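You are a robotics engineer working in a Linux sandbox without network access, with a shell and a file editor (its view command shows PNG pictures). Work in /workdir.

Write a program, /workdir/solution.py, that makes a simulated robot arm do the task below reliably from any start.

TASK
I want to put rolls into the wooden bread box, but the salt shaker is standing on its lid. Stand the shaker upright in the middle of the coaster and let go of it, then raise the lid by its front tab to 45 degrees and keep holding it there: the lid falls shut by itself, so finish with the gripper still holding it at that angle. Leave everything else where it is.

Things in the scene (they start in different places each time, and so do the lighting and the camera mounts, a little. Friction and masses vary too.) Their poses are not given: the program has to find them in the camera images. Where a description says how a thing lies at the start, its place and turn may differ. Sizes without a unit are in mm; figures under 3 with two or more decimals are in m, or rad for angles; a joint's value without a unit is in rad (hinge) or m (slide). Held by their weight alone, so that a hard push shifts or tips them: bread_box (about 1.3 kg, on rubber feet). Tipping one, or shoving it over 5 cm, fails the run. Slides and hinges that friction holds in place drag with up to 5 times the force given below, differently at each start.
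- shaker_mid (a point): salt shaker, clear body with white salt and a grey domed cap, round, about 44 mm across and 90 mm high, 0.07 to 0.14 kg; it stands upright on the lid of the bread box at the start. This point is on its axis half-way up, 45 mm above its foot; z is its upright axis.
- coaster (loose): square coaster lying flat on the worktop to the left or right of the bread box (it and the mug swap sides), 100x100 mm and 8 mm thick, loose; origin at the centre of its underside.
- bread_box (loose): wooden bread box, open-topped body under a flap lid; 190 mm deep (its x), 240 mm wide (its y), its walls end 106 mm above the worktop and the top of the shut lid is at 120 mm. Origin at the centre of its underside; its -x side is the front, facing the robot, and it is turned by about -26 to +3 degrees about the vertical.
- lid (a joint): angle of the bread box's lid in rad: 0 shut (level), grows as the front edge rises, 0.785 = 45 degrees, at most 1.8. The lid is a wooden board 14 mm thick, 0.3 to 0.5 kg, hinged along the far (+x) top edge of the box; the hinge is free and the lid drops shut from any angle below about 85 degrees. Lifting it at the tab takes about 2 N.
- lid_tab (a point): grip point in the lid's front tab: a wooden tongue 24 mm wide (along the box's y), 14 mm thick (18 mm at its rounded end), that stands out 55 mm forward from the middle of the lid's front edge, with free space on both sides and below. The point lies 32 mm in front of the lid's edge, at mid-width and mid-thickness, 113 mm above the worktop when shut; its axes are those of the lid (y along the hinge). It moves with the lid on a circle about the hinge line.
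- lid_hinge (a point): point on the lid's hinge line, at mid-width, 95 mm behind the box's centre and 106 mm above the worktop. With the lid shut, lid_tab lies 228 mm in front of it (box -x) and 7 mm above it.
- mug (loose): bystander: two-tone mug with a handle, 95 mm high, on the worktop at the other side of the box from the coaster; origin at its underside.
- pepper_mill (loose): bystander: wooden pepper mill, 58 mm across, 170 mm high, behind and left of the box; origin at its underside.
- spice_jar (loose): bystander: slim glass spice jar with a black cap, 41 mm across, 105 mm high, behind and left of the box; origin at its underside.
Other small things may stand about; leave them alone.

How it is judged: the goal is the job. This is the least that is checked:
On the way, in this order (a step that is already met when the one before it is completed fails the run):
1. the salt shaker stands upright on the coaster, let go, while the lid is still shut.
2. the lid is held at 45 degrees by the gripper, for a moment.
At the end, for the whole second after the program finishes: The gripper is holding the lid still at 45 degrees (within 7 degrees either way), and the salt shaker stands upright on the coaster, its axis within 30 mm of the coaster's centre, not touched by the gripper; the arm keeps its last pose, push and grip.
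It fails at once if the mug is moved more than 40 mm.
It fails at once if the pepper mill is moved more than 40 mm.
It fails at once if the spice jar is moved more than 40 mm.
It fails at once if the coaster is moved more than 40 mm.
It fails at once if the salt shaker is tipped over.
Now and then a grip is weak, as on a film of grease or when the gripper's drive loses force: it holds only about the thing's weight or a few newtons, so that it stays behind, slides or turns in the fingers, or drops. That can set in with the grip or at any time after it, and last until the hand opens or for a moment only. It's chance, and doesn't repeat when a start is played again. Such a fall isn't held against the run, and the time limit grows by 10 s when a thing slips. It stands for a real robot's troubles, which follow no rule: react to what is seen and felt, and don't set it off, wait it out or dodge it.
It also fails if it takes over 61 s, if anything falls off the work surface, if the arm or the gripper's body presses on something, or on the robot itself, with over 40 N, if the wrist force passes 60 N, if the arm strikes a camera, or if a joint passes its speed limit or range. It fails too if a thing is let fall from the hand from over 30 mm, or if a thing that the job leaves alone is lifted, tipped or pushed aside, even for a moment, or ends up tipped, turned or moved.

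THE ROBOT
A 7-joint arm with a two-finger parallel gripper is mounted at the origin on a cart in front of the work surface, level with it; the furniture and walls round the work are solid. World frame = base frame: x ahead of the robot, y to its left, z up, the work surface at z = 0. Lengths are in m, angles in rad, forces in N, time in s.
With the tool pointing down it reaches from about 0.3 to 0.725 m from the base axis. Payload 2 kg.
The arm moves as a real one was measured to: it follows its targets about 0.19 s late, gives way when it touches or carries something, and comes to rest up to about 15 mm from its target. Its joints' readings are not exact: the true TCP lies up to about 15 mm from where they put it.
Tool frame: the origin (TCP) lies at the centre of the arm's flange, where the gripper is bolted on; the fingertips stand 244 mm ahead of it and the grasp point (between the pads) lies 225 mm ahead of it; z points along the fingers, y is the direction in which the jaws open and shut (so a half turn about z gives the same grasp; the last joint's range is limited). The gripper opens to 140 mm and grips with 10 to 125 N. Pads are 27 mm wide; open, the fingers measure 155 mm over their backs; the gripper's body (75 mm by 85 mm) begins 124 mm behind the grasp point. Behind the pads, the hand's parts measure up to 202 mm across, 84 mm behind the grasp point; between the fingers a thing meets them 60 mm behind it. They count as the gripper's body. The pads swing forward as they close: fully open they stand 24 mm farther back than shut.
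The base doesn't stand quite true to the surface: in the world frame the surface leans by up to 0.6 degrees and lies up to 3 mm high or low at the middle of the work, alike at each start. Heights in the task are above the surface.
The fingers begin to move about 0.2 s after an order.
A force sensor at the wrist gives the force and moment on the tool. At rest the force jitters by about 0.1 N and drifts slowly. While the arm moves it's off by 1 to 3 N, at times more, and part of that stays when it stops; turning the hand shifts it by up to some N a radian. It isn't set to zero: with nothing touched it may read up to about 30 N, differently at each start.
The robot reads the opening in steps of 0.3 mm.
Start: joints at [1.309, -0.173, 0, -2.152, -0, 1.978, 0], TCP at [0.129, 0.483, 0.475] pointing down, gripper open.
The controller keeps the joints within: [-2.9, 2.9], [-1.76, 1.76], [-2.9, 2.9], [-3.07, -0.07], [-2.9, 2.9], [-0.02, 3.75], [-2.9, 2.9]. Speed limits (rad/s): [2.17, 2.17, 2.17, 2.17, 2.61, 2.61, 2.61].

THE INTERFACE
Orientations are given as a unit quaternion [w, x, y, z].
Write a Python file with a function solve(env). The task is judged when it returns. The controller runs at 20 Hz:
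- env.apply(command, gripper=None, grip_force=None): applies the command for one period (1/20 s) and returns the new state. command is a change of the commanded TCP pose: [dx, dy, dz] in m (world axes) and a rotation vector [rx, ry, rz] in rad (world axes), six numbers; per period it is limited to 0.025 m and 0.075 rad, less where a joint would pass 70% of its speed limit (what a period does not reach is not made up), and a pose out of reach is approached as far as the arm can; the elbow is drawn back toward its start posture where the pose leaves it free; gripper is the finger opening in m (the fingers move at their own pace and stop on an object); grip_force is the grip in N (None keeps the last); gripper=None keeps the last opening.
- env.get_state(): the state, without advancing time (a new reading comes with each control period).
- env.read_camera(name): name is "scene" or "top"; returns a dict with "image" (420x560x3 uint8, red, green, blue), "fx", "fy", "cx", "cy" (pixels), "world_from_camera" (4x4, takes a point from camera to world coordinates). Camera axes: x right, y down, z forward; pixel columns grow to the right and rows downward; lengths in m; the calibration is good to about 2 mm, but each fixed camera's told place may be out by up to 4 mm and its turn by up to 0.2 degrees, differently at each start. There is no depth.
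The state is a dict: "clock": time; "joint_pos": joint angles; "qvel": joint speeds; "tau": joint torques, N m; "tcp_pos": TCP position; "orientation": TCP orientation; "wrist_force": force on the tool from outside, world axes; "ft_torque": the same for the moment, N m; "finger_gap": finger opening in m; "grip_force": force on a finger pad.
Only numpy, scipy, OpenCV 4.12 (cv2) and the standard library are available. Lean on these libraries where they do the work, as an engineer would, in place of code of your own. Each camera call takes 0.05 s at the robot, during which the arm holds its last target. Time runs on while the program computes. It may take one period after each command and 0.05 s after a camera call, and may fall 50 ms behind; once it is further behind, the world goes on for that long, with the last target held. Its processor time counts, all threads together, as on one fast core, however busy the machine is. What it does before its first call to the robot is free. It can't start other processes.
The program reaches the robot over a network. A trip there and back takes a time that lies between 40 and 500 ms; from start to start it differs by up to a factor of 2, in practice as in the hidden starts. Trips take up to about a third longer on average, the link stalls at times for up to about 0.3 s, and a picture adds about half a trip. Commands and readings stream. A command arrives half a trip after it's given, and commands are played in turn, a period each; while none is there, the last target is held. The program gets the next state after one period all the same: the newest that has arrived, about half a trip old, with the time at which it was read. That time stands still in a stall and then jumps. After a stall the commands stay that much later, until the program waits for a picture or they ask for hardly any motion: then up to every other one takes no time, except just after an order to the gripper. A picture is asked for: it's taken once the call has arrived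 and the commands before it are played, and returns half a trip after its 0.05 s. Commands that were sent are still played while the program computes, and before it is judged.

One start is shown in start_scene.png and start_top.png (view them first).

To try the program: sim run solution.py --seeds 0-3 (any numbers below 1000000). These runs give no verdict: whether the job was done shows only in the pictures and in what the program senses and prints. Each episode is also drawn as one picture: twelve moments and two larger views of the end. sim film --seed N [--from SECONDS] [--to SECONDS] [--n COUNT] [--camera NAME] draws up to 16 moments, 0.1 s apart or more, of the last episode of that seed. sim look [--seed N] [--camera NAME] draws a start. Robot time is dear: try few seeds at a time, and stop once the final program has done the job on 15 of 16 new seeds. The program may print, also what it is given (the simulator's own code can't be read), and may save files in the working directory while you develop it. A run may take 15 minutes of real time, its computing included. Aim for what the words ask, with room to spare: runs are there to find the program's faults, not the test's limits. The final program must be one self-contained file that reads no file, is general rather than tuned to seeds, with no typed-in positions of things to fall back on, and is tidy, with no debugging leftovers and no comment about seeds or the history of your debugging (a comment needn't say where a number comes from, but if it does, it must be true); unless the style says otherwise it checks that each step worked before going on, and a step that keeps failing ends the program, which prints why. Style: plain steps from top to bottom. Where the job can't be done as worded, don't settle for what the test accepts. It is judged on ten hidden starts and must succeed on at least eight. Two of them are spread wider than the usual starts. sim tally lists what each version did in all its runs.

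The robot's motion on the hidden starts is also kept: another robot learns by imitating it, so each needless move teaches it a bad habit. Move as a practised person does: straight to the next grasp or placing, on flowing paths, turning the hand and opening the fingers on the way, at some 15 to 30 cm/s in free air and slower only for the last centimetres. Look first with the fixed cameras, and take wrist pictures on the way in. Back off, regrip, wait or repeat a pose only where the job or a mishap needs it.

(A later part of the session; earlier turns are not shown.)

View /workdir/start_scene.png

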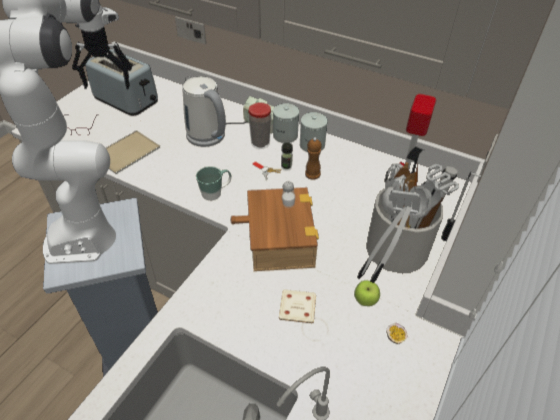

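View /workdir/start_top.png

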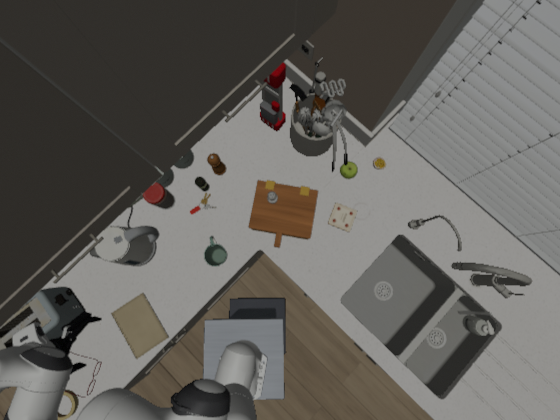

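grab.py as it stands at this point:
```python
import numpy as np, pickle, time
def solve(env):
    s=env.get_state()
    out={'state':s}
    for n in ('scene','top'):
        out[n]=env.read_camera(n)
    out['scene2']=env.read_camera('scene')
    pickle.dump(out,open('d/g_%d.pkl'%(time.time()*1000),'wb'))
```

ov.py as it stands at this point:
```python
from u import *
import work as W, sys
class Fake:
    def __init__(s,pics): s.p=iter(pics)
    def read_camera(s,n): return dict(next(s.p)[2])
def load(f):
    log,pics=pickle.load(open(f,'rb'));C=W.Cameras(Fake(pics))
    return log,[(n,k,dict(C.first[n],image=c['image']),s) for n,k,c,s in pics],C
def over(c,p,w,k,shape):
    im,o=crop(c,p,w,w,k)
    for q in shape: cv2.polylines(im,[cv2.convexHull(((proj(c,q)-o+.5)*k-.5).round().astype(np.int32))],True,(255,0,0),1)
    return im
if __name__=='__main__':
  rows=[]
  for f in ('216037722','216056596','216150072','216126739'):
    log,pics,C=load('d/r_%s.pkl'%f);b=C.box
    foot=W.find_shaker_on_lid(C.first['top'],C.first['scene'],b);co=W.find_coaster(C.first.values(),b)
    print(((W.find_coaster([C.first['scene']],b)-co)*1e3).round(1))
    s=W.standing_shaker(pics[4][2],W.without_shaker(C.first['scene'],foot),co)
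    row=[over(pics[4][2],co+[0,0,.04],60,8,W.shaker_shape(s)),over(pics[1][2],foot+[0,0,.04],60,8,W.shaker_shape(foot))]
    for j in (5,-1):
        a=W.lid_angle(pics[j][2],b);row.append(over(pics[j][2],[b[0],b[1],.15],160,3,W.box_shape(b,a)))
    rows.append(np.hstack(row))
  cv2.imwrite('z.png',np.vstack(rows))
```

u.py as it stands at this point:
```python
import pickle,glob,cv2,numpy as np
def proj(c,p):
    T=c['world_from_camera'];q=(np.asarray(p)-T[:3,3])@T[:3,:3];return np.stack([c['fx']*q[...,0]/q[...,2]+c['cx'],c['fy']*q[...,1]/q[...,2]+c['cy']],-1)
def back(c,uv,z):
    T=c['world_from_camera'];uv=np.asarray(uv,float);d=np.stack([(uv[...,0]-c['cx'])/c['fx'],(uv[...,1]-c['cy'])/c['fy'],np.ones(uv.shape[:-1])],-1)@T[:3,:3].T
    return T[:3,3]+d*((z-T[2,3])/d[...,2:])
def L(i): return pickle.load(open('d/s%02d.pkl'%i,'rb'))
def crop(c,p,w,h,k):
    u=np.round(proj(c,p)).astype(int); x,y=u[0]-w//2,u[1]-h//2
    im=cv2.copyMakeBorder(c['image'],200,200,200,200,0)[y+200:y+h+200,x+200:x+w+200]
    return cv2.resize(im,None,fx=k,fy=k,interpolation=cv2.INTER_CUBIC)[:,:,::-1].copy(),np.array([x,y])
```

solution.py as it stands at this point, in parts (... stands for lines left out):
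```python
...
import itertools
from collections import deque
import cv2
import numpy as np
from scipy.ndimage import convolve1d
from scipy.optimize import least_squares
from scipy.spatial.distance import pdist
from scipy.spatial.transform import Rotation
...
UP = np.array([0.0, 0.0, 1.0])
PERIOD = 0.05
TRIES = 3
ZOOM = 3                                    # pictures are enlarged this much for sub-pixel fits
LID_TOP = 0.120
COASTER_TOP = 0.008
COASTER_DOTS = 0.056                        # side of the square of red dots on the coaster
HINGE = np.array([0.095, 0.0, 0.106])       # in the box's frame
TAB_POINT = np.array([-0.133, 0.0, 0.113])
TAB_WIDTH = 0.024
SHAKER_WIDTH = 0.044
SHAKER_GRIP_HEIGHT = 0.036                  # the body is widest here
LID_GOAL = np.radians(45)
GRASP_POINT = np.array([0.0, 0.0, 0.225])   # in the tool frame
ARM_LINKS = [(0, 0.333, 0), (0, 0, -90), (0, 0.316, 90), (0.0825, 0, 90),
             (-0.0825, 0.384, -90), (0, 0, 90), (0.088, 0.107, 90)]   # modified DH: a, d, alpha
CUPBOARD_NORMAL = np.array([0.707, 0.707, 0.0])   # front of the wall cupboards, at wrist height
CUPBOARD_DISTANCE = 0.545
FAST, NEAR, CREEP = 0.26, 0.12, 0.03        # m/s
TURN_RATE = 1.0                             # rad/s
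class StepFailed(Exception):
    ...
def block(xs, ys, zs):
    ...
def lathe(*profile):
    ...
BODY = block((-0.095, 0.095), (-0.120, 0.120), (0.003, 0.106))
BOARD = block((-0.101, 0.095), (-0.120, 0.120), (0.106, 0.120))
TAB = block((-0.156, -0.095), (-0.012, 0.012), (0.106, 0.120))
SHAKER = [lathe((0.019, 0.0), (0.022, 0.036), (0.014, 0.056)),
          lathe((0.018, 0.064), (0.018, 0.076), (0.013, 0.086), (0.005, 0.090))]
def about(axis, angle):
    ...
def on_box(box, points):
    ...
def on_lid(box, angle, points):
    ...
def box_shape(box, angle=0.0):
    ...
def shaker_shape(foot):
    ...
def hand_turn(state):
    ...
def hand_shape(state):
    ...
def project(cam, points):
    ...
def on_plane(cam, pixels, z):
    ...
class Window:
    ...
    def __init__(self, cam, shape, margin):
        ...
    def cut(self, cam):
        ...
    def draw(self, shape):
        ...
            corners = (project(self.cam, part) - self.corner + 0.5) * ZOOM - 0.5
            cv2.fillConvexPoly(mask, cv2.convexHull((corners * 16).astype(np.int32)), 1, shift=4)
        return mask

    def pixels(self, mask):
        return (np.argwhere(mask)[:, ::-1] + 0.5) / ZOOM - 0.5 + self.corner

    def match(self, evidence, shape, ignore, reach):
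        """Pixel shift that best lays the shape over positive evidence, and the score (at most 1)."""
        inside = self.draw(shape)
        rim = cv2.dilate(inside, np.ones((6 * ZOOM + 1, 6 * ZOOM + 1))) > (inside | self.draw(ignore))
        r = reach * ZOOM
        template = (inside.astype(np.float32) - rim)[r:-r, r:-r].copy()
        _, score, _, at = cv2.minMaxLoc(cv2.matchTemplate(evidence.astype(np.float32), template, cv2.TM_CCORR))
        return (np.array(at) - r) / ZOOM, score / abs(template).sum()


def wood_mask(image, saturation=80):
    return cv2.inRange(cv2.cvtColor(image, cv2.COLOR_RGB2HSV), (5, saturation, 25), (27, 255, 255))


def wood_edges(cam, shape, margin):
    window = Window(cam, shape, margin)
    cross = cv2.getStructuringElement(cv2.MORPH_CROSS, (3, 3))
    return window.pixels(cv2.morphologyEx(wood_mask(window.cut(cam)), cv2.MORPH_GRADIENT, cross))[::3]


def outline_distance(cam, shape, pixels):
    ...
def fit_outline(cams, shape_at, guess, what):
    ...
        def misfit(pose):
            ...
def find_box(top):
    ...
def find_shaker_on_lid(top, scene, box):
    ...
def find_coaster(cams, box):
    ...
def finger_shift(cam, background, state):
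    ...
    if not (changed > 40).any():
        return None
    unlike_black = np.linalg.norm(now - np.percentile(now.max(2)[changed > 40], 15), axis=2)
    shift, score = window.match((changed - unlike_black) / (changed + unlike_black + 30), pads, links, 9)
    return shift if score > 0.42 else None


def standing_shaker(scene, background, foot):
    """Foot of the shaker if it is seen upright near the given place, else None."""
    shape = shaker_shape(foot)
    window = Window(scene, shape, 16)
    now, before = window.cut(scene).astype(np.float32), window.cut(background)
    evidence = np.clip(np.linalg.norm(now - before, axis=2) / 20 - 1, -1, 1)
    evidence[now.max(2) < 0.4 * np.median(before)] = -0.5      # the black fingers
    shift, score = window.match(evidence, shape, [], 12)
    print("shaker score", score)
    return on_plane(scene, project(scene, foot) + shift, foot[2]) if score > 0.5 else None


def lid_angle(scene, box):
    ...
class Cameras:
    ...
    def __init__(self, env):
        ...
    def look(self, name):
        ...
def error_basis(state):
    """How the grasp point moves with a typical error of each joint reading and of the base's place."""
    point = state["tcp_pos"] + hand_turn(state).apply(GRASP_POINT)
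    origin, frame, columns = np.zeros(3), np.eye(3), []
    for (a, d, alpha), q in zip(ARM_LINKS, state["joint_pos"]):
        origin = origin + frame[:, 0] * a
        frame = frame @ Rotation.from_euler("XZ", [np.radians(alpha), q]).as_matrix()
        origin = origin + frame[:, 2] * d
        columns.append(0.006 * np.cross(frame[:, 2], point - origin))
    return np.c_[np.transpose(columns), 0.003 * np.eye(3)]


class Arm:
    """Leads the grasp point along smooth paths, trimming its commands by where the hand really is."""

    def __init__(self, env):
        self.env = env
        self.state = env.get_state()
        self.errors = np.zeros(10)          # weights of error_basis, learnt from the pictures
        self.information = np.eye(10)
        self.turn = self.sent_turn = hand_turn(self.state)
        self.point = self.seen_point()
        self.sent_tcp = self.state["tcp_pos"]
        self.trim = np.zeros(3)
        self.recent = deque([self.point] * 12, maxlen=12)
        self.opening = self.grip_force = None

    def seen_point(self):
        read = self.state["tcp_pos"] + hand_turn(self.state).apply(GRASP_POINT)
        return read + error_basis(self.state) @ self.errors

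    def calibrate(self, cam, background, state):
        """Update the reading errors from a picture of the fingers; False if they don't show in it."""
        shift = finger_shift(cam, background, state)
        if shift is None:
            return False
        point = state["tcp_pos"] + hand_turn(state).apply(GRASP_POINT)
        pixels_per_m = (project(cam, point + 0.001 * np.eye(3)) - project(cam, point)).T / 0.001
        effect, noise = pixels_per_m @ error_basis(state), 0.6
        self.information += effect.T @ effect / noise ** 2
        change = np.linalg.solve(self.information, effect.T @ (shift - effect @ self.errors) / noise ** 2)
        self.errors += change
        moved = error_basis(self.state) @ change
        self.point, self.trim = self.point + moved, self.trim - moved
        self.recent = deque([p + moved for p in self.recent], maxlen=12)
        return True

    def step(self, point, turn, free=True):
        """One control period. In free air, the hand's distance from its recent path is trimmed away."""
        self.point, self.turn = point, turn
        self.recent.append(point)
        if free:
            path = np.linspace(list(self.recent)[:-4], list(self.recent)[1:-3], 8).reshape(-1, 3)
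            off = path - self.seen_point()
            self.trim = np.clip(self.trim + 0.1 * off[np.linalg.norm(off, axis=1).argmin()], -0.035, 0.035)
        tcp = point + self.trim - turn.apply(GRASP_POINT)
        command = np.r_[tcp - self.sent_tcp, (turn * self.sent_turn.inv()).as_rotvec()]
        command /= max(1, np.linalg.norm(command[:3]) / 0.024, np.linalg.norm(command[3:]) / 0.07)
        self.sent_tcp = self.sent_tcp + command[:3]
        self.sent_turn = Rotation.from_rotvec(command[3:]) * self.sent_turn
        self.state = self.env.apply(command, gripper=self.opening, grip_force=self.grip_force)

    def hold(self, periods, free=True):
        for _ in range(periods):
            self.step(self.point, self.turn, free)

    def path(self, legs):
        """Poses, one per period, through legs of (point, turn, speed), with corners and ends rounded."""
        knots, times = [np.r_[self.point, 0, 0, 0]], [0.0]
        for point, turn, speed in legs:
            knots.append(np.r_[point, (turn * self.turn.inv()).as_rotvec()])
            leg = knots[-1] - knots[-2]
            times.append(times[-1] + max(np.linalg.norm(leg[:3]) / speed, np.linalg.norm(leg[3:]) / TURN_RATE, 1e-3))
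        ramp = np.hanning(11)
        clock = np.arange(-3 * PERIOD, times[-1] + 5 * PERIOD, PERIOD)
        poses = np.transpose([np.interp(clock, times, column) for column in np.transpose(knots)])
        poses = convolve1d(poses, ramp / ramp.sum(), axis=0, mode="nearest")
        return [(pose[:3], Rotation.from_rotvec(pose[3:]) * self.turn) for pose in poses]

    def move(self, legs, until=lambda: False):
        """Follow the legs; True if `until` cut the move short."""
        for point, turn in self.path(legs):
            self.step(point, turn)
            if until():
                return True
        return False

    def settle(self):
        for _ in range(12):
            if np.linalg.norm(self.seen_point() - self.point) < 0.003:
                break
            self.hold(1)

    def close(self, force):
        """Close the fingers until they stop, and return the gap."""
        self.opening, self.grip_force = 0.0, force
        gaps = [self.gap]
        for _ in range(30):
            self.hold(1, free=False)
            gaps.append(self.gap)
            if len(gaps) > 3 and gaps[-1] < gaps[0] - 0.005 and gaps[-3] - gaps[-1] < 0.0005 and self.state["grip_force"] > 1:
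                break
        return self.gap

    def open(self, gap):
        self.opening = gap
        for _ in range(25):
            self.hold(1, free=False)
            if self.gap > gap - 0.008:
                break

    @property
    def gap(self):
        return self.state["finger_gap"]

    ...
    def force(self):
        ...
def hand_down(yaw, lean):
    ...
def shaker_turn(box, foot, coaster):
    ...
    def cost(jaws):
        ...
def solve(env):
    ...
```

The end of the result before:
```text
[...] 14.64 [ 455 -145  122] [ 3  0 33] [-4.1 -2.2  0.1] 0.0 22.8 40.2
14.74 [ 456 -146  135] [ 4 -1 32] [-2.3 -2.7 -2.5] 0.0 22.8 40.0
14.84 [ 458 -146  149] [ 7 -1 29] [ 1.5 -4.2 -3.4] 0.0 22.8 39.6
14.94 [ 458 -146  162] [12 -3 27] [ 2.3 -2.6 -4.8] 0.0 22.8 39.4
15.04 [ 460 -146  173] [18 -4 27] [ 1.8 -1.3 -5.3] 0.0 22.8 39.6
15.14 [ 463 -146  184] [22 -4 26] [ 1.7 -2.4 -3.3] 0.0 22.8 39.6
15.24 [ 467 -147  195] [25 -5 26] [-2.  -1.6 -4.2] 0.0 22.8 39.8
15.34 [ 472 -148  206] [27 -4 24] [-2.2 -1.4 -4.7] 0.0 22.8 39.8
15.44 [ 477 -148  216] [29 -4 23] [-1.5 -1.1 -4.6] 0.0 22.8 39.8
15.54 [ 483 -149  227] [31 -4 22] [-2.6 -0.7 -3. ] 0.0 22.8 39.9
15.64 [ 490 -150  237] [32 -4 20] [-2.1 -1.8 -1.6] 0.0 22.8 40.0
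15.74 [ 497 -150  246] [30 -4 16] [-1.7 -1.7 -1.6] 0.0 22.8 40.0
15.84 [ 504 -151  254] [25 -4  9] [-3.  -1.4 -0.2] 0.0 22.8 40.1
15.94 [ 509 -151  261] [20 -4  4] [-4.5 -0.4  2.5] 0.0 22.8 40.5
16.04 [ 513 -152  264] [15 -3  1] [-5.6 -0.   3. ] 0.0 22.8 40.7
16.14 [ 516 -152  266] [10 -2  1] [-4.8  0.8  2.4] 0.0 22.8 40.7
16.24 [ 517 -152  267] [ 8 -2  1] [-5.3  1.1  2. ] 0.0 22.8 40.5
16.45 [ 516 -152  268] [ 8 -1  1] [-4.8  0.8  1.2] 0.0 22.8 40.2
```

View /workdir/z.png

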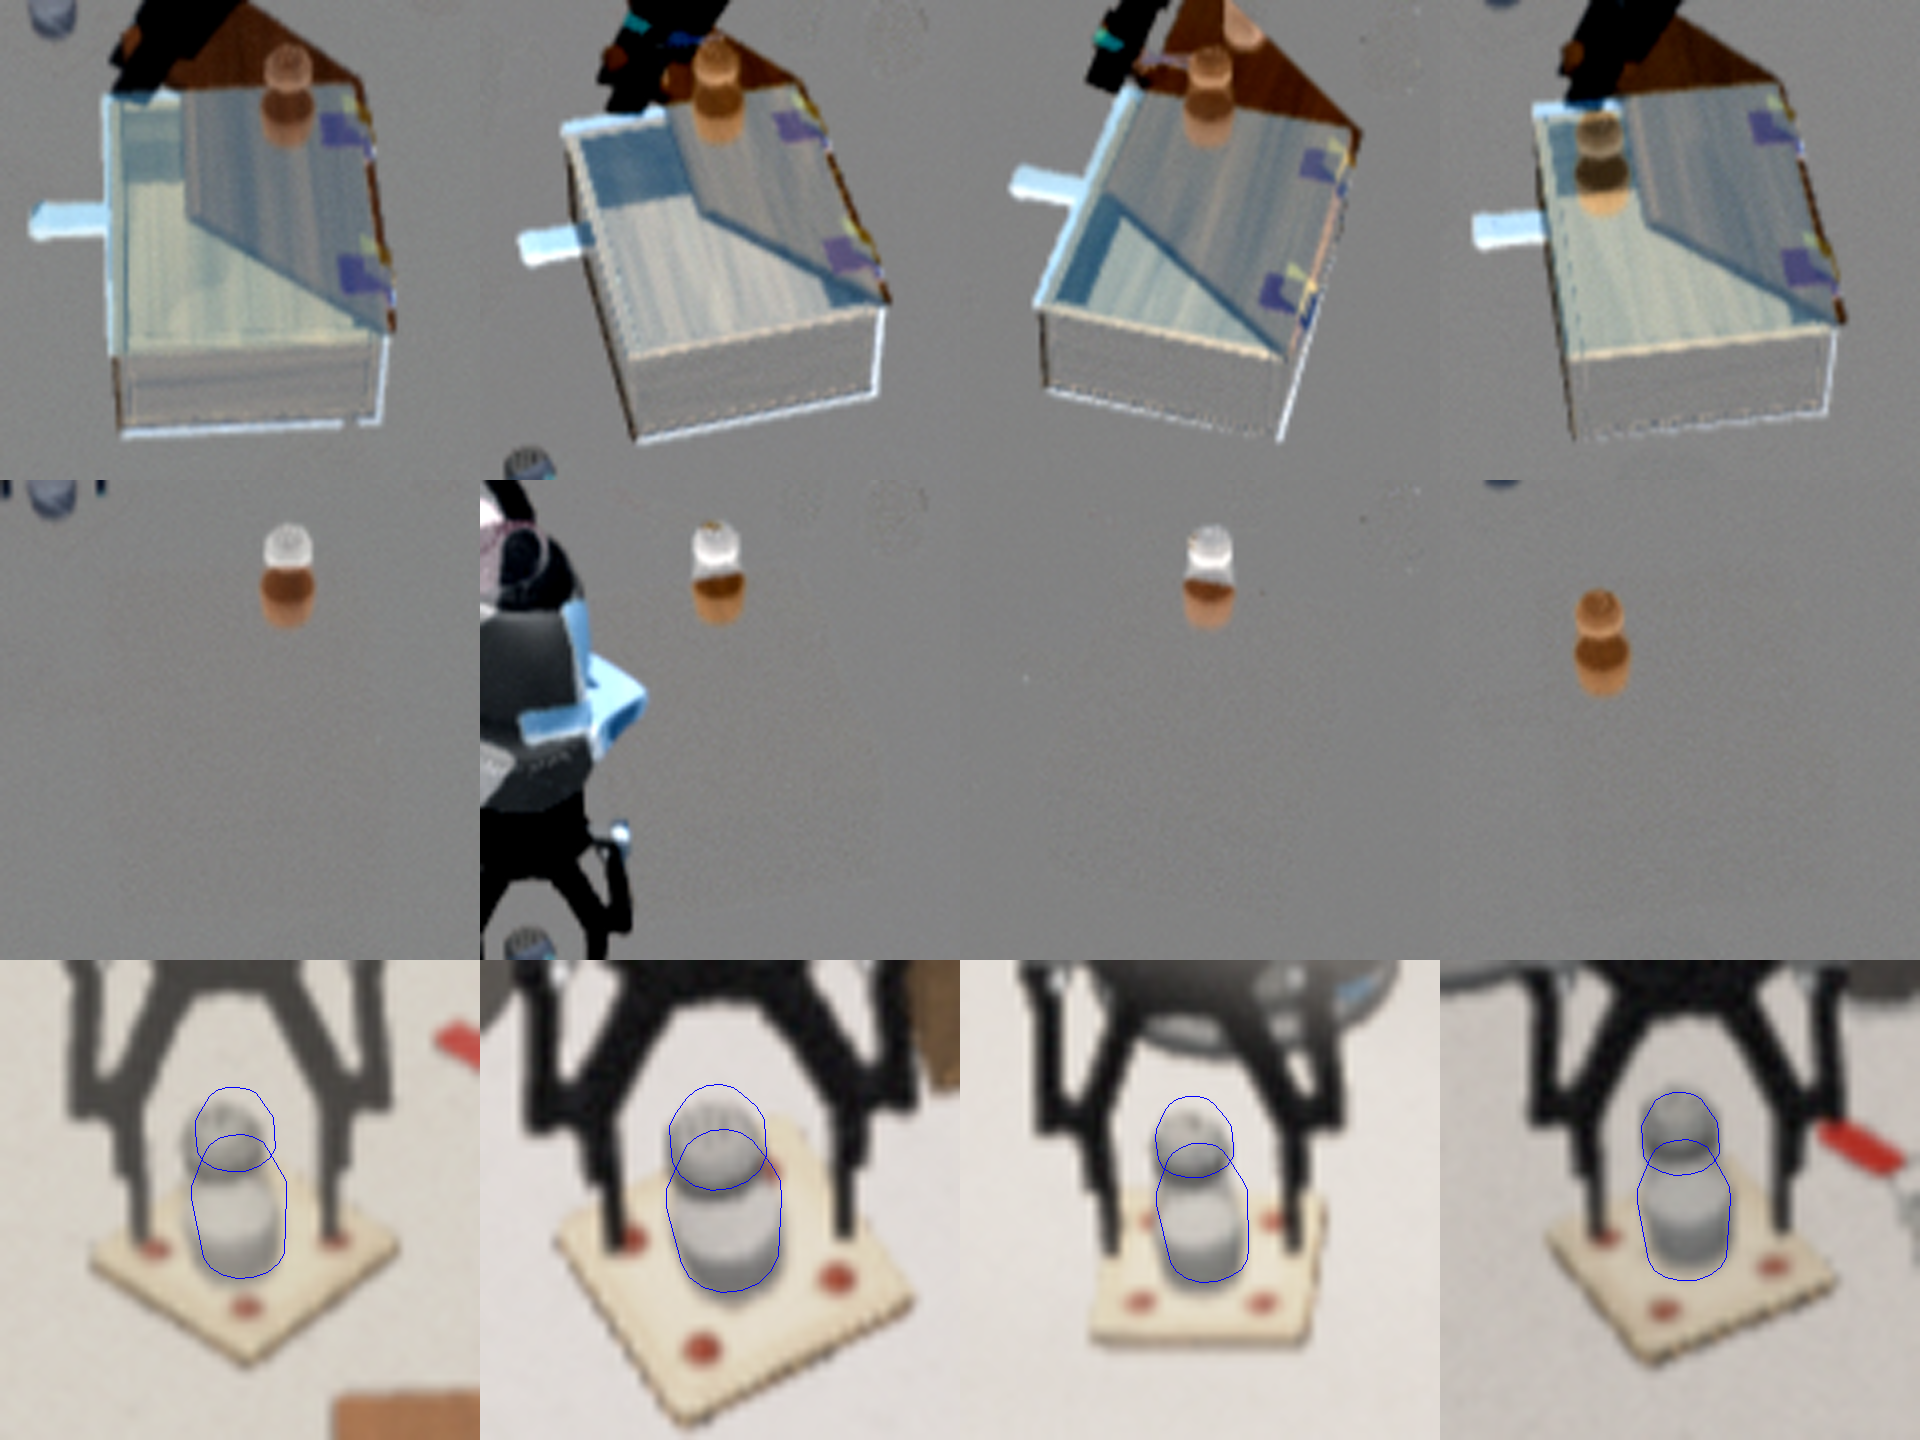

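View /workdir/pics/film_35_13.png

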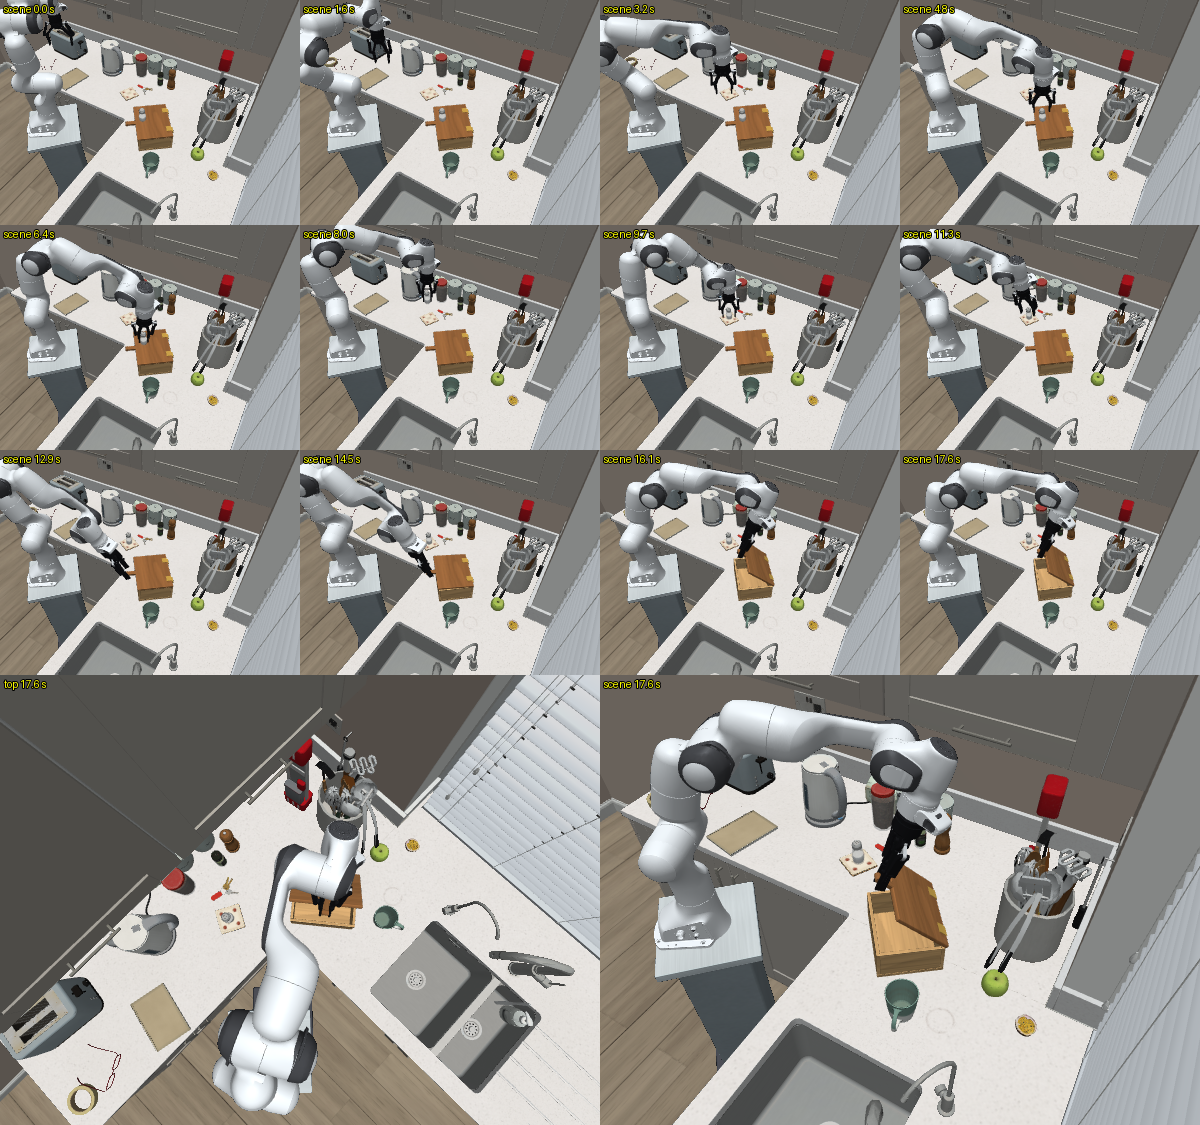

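```bash
cd /workdir; python3 - <<'E'
s=open('work.py').read()
def rep(a,b):
    global s
    assert s.count(a)==1,a
    s=s.replace(a,b)
rep('(27, 255, 255)','(32, 255, 255)')
a=s.index('    def match(');b=s.index('def wood_mask')
s=s[:a]+'''    def match(self, evidence, shape, ignore, reach):
        """Pixel shift that best lays the shape, and not its surroundings, over positive evidence.

        Evidence runs from -1 to 1 and is 0 where nothing can be told. Also returns the mean agreement.
        """
        inside = self.draw(shape)
        rim = cv2.dilate(inside, np.ones((6 * ZOOM + 1, 6 * ZOOM + 1))) > (inside | self.draw(ignore))
        r = reach * ZOOM
        template = (inside.astype(np.float32) - rim)[r:-r, r:-r].copy()
        _, total, _, (x, y) = cv2.minMaxLoc(cv2.matchTemplate(evidence.astype(np.float32), template, cv2.TM_CCORR))
        told = evidence[y:y + template.shape[0], x:x + template.shape[1]] != 0
        return (np.array([x, y]) - r) / ZOOM, total / max(np.count_nonzero(template * told), 1)


'''+s[b:]
a=s.index('def standing_shaker');b=s.index('def without_shaker')
s=s[:a]+'''def standing_shaker(scene, background, box, place):
    """Foot of the shaker if it is seen upright within about 4 cm of the place, else None."""
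    shape = shaker_shape(place)
    window = Window(scene, shape, 16)
    now, before = window.cut(scene).astype(np.float32), window.cut(background)
    evidence = np.clip(np.linalg.norm(now - before, axis=2) / 15 - 1, -1, 1)
    hand = (now.max(2) < 0.42 * np.percentile(before, 95)).astype(np.uint8)
    evidence[cv2.dilate(hand, np.ones((2 * ZOOM + 1, 2 * ZOOM + 1))) > 0] = 0
    camera = scene["world_from_camera"][:2, 3]
    if place[2] < LID_TOP and np.linalg.norm(place[:2] - camera) > np.linalg.norm(box[:2] - camera):
        evidence[window.draw(box_shape(box)) > 0] = 0       # it stands behind the box
    shift, score = window.match(evidence, shape, [], 12)
    print("DBG score", round(score, 2))
    return on_plane(scene, project(scene, place) + shift, place[2]) if score > 0.55 else None


'''+s[b:]
rep('''    @property
    def gap(self):''','''    def grips(self, gap):
        """Whether the fingers press firmly on something of that width."""
        return abs(self.gap - gap) < 0.004 and self.state["grip_force"] > GRIP_FORCE / 3

    @property
    def gap(self):''')
rep('"""Close the fingers until they stop, and return the gap."""','"""Close the fingers until they stop."""')
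rep('''            gaps.append(self.gap)
        return self.gap
''','''            gaps.append(self.gap)
''')
rep('''    return arm.reach(legs) and abs(arm.close() - SHAKER_GAP) < 0.004
''','''    if not arm.reach(legs):
        return False
    arm.close()
    return arm.grips(SHAKER_GAP)
''')
a=s.index('def set_down');b=s.index('def swing_lid')
s=s[:a]+'''def set_down(arm, legs, place, slow_from, slipping):
    """Follow the legs, then lower the shaker until it stands on `place`; False if `slipping` comes first."""
    grip = place + SHAKER_GRIP_HEIGHT * UP
    lower = [(grip + height * UP, arm.turn, speed) for height, speed in ((slow_from, 0.2), (0.006, 0.07), (-0.012, CREEP))]
    forces = [arm.force[2]]

    def touching():
        forces.append(arm.force[2])
        return np.linalg.norm((arm.seen_point() - grip)[:2]) < 0.02 and forces[-1] - np.median(forces) > 4

    for _ in range(TRIES):
        top = legs[-1][0] if legs else arm.point
        stopped = arm.move(legs + [leg for leg in lower if leg[0][2] < top[2]], until=lambda: slipping() or touching())
        if slipping():
            return False
        if stopped and arm.seen_point()[2] > grip[2] + 0.008:
            arm.hold(5, free=False)         # a touch this early counts only if it lasts
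            if not touching():
                legs = []
                continue
        arm.point = np.r_[arm.point[:2], max(arm.point[2], arm.seen_point()[2] - 0.002)]    # stop pressing
        return True
    raise StepFailed("the shaker's touch-down can't be felt")


def carry_shaker(arm, box, foot, coaster):
    """Carry the shaker to the coaster, or put it down sooner if it slips. Returns where it should stand."""
    held = arm.gap                          # the shaker narrows upward, so the gap shrinks as it slides down
    floor = LID_TOP if box_clearance(box, np.linspace(foot, coaster, 20)).min() < 0.035 else COASTER_TOP
    height = floor + SHAKER_GRIP_HEIGHT + 0.05
    legs = [(np.r_[foot[:2], height + 0.01], arm.turn, NEAR), (np.r_[coaster[:2], height], arm.turn, FAST)]
    if set_down(arm, legs, coaster, 0.03, lambda: arm.gap < held - 0.002 or not arm.grips(held)):
        return coaster
    print("The shaker slips in the fingers; putting it down.")
    if np.linalg.norm((arm.seen_point() - foot)[:2]) < 0.03:
        place = foot
    elif box_clearance(box, [arm.point])[0] < -0.03:
        place = np.r_[arm.point[:2], LID_TOP]
    else:
        place = coaster
    set_down(arm, [(np.r_[place[:2], arm.point[2]], arm.turn, FAST)], place, 0.07, lambda: arm.gap < 0.025)
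    return place


def move_shaker(arm, cameras, foot, coaster, turn):
    """Stand the shaker in the middle of the coaster and let go of it."""
    box = cameras.box
    empty = without_shaker(cameras.first["scene"], foot)
    for _ in range(TRIES):
        place = carry_shaker(arm, box, foot, coaster) if grip_shaker(arm, foot, turn) else foot
        arm.open()
        scene = cameras.look("scene")
        arm.calibrate(scene, empty, arm.env.get_state())
        on_the_way = [np.r_[p[:2], LID_TOP if box_clearance(box, [p])[0] < 0 else COASTER_TOP]
                      for p in np.linspace(foot, coaster, 9)]
        for near in [place] + on_the_way:
            foot = standing_shaker(scene, empty, box, near)
            if foot is not None:
                break
        else:
            raise StepFailed("the shaker is not seen standing anywhere on its way; it may have fallen over")
        print("DBG off", arm.state["clock"], (foot - coaster).round(4))
        if np.linalg.norm(foot - coaster) < 0.02:
            return
    raise StepFailed("the shaker could not be brought to the middle of the coaster")


'''+s[b:]
rep('''    def open(self, gap):
        self.opening = gap
''','''    def open(self):
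        self.opening = OPENING
''')
rep('self.gap > gap - 0.002','self.gap > OPENING - 0.002')
rep('arm.open(OPENING)','arm.open()')
rep('''        if arrived and abs(arm.close() - TAB_GAP) < 0.004 and swing_lid(arm, box, tilt, unloaded, 0, LID_GOAL):
''','''        if arrived:
            arm.close()
        if arm.grips(TAB_GAP) and swing_lid(arm, box, tilt, unloaded, 0, LID_GOAL):
''')
rep('''            if arm.gap > TAB_GAP - 0.006:
                if abs(angle - LID_GOAL) < np.radians(3.5):
                    print(f"Done: the lid is held at {np.degrees(angle):.0f} degrees.")
                    return
                swing_lid(arm, box, tilt, unloaded, LID_GOAL, max(LID_GOAL - angle, 0) + 0.02)
''','''            if arm.grips(TAB_GAP) and abs(angle - LID_GOAL) < np.radians(3.5):
                print(f"Done: the shaker stands on the coaster and the lid is held at {np.degrees(angle):.0f} degrees.")
                return
            swing_lid(arm, box, tilt, unloaded, LID_GOAL, max(LID_GOAL - angle, 0) + 0.02)
''')
open('work.py','w').write(s)
E
sim run grab.py --seeds 100-123 | grep -c ran; python3 -c "
import glob,os
for i,f in enumerate(sorted(glob.glob('d/g_*'))): os.rename(f,'d/s%02d.pkl'%(i+16))"
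cat > t9.py <<'E'
from ov import *
np.set_printoptions(linewidth=200,suppress=True)
T=[]
for i in range(16,40):
    d=L(i);C=W.Cameras(Fake([(0,0,d['top']),(0,0,d['scene'])]));b=C.box;t,s=C.first['top'],C.first['scene']
    f=W.find_shaker_on_lid(t,s,b);m=lambda xy:W.shaker_shape([*xy,.12]);co=W.find_coaster([t,s],b)
    R=W.shaker_turn(b,f,co);tab=W.on_box(b,W.TAB_POINT);tilt=np.clip((np.hypot(*tab[:2]) - 0.335) / 0.33, 0.1, 0.5)
    print(i,b.round(3),f[:2].round(3),co[:2].round(3),((W.fit_outline([t],m,f[:2],'')-f[:2])*1e3).round(1),'clr %.3f'%W.box_clearance(b,[co])[0],R.apply([0,1,0]).round(2),R.apply(W.UP).round(2),'%.2f %.2f %.2f'%(tilt,.785-tilt,W.greatest_lean(W.on_lid(b,.785,W.TAB_POINT),b[2])+.1))
    T.append(over(s,[.5,-.13,.05],200,2,W.box_shape(b)[1:]+m(f[:2])+W.shaker_shape(co))[:400,40:360])
cv2.imwrite('z.png',np.vstack([np.hstack(T[i:i+6]) for i in range(0,24,6)]))
for f in sorted(glob.glob('d/r_*')):
    log,pics,C=load(f);b=C.box;t,s=C.first['top'],C.first['scene'];ft=W.find_shaker_on_lid(t,s,b);co=W.find_coaster([t,s],b);e=W.without_shaker(s,ft)
    p=pics[4];x=W.standing_shaker(p[2],e,b,co);y=W.standing_shaker(p[2],e,b,ft);y=W.standing_shaker(p[2],e,b,co+[.07,0,0]);hv=pics[3] if pics[3][0]=='scene' else pics[2];z=W.standing_shaker(hv[2],e,b,ft)
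    print(((x-co)*1e3).round(1),y,((z-ft)*1e3).round(1),W.finger_shift(p[2],e,p[3]),W.finger_shift(hv[2],s,hv[3]))
E
python3 t9.py | tr '\n' '~' | sed 's/DBG score \([0-9.-]*\)~/\1 /g' | tr '~' '\n'
```

View /workdir/z.png

```text
24
16 [ 0.554 -0.143  0.21 ] [ 0.561 -0.196] [ 0.517 -0.351] [-0.7  1.5] clr 0.073 [ 0.98 -0.2   0.  ] [ 0. -0. -1.] 0.37 0.42 0.68
17 [ 0.516 -0.268 -0.069] [ 0.459 -0.219] [0.405 0.222] [ 1.4 -0. ] clr 0.360 [ 0.98 -0.2   0.  ] [ 0.01  0.05 -1.  ] 0.39 0.40 1.26
18 [ 0.571 -0.13   0.097] [ 0.524 -0.168] [0.428 0.203] [-1.   0.3] clr 0.223 [ 0.98 -0.2   0.  ] [ 0.01  0.07 -1.  ] 0.38 0.40 0.65
19 [ 0.546 -0.04  -0.388] [ 0.485 -0.084] [ 0.526 -0.348] [0.3 1.2] clr 0.169 [ 0.98 -0.2   0.  ] [ 0. -0. -1.] 0.27 0.52 0.72
20 [ 0.558 -0.091 -0.357] [ 0.507 -0.078] [ 0.539 -0.338] [0.2 0.7] clr 0.115 [ 0.98 -0.2   0.  ] [ 0. -0. -1.] 0.31 0.48 0.86
21 [ 0.591 -0.085 -0.287] [ 0.578 -0.134] [ 0.504 -0.328] [0.4 0.9] clr 0.135 [ 0.98 -0.2   0.  ] [ 0. -0. -1.] 0.40 0.39 0.63
22 [ 0.564 -0.059 -0.044] [ 0.549 -0.122] [0.458 0.167] [ 1.6 -1.4] clr 0.100 [ 0.98 -0.2   0.  ] [ 0.01  0.05 -1.  ] 0.30 0.48 0.53
23 [ 0.545 -0.172 -0.17 ] [ 0.556 -0.237] [ 0.444 -0.51 ] [-0.3  3. ] clr 0.228 [ 0.98 -0.2   0.  ] [ 0. -0. -1.] 0.32 0.47 0.99
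24 [ 0.525 -0.215 -0.539] [ 0.512 -0.237] [0.466 0.052] [2.  0.8] clr 0.116 [ 0.98 -0.2   0.  ] [ 0. -0. -1.] 0.31 0.48 2.04
25 [ 0.595 -0.156 -0.511] [ 0.648 -0.13 ] [ 0.461 -0.519] [ 2.5 -3.2] clr 0.259 [ 0.98 -0.2   0.  ] [ 0. -0. -1.] 0.46 0.32 1.25
26 [ 0.545 -0.262 -0.141] [ 0.565 -0.283] [ 0.438 -0.451] [ 0.4 -0.7] clr 0.080 [ 0.98 -0.2   0.  ] [ 0. -0. -1.] 0.44 0.35 1.25
27 [ 0.493 -0.299 -0.597] [ 0.578 -0.282] [ 0.437 -0.495] [2.7 0.3] clr 0.070 [ 0.96 -0.3   0.  ] [ 0. -0. -1.] 0.33 0.46 2.72
28 [ 0.582 -0.212  0.02 ] [ 0.59  -0.251] [0.453 0.077] [-0.3  1. ] clr 0.170 [ 0.98 -0.2   0.  ] [ 0. -0. -1.] 0.49 0.29 0.86
29 [ 0.595 -0.206  0.224] [ 0.613 -0.118] [0.438 0.174] [-1.  -0.6] clr 0.282 [ 0.98 -0.2   0.  ] [ 0.    0.02 -1.  ] 0.50 0.29 0.73
30 [ 0.612 -0.106 -0.488] [ 0.585 -0.168] [0.383 0.205] [0.6 0.4] clr 0.248 [ 0.98 -0.2   0.  ] [ 0. -0. -1.] 0.49 0.30 0.85
31 [ 0.539 -0.15  -0.332] [ 0.561 -0.131] [ 0.456 -0.479] [-0.7 -1. ] clr 0.215 [ 0.98 -0.2   0.  ] [ 0. -0. -1.] 0.28 0.51 1.16
32 [ 0.557 -0.131 -0.543] [ 0.595 -0.125] [ 0.554 -0.378] [-0.6 -1.6] clr 0.096 [ 0.98 -0.2   0.  ] [ 0. -0. -1.] 0.34 0.44 1.31
33 [ 0.506 -0.235 -0.128] [ 0.465 -0.225] [0.484 0.122] [ 1.2 -0.8] clr 0.228 [ 0.98 -0.2   0.  ] [ 0.    0.01 -1.  ] 0.30 0.49 1.27
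34 [ 0.558 -0.085  0.059] [ 0.582 -0.134] [0.419 0.12 ] [0.6 0.4] clr 0.093 [ 0.98 -0.2   0.  ] [ 0. -0. -1.] 0.30 0.48 0.58
35 [ 0.528 -0.197 -0.435] [ 0.522 -0.228] [ 0.514 -0.464] [ 1.5 -2.1] clr 0.125 [ 0.98 -0.2   0.  ] [ 0. -0. -1.] 0.29 0.49 1.72
36 [ 0.554 -0.183 -0.556] [ 0.588 -0.193] [ 0.503 -0.494] [-0.9  0.4] clr 0.171 [ 0.98 -0.2   0.  ] [ 0. -0. -1.] 0.36 0.42 1.65
37 [ 0.573 -0.213 -0.543] [ 0.576 -0.172] [0.425 0.192] [-1.7 -0.7] clr 0.278 [ 0.98 -0.2   0.  ] [ 0.01  0.03 -1.  ] 0.44 0.34 1.73
38 [ 0.585 -0.263 -0.399] [ 0.58  -0.271] [ 0.49  -0.497] [-1.1  1.1] clr 0.130 [ 0.98 -0.2   0.  ] [ 0. -0. -1.] 0.50 0.29 1.64
39 [ 0.54  -0.129 -0.541] [ 0.528 -0.095] [0.467 0.157] [ 1.8 -2. ] clr 0.138 [ 0.98 -0.2   0.  ] [ 0.01  0.05 -1.  ] 0.29 0.50 1.41
0.72 0.16 0.25 0.79 [-1.8  0.6  0. ] None [ 0.4  1.3 -0. ] [-0.66666667 -3.        ] [-1.33333333 -2.33333333]
0.72 0.47 0.42 0.64 [ 0.8 -2.1  0. ] None [-3.5 -0.5 -0. ] [-2.33333333 -1.33333333] [-3.         -1.66666667]
0.75 0.28 0.27 0.71 [ 1.7 -4.9 -0. ] None [ 1.3  1.  -0. ] [-0.66666667 -2.        ] [-1.66666667 -1.33333333]
0.67 0.21 0.14 0.72 [ 3.4 -2.1  0. ] None [2.7 2.1 0. ] [-0.33333333 -3.33333333] [-1.66666667 -2.66666667]
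0.69 0.19 0.24 0.76 [ 3.2 -2.2  0. ] None [ 0.4  1.3 -0. ] [-1.33333333 -2.66666667] [-2.33333333 -1.33333333]
0.74 0.22 0.48 0.72 [-0.3 -1.8  0. ] None [-2.1  0.6  0. ] [-3.          0.66666667] [-4.         -0.66666667]
0.75 0.01 0.45 0.79 [-4.9 -5.8  0. ] None [2.3 3.5 0. ] [-2.          0.33333333] [-2.33333333 -1.33333333]
0.8 0.37 0.43 0.68 [-1.3 -4.6  0. ] None [-0.  0. -0.] [-1. -2.] [-2.33333333 -1.33333333]
0.7 0.37 0.23 0.63 [-1.6 -6.8  0. ] None [ 1.  -0.3  0. ] [-0.66666667 -3.        ] [-1.66666667 -1.33333333]
0.66 0.04 0.24 0.72 [-3.1 -2.6  0. ] None [0. 0. 0.] [-3.66666667 -0.66666667] [-3.66666667 -1.66666667]
0.7 0.33 0.31 0.7 [-5.3 -7.4  0. ] None [ 0.4  1.3 -0. ] [-1.66666667 -1.        ] [-2.         -2.33333333]
0.7 0.17 0.25 0.79 [ 6.6 -3.1  0. ] None [-1.   0.3  0. ] [ 0.33333333 -2.        ] [-1.33333333  0.        ]
0.74 0.37 0.51 0.59 [ -3.3 -12.4   0. ] None [-1.5 -1.2  0. ] [-2.          0.66666667] [-2.66666667 -1.        ]
0.71 0.24 0.25 0.66 [1.9 3.2 0. ] None [ 2.   3.6 -0. ] [-0.66666667 -1.33333333] [ 0. -4.]
0.72 0.21 0.44 0.76 [0.7 3.7 0. ] None [1.3 4.2 0. ] [-2.66666667 -0.33333333] [-3.33333333 -2.33333333]
0.71 0.04 0.34 0.77 [1.5 1.4 0. ] None [-0.2  3.  -0. ] [-2.         -0.33333333] [-2.66666667 -1.66666667]
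```

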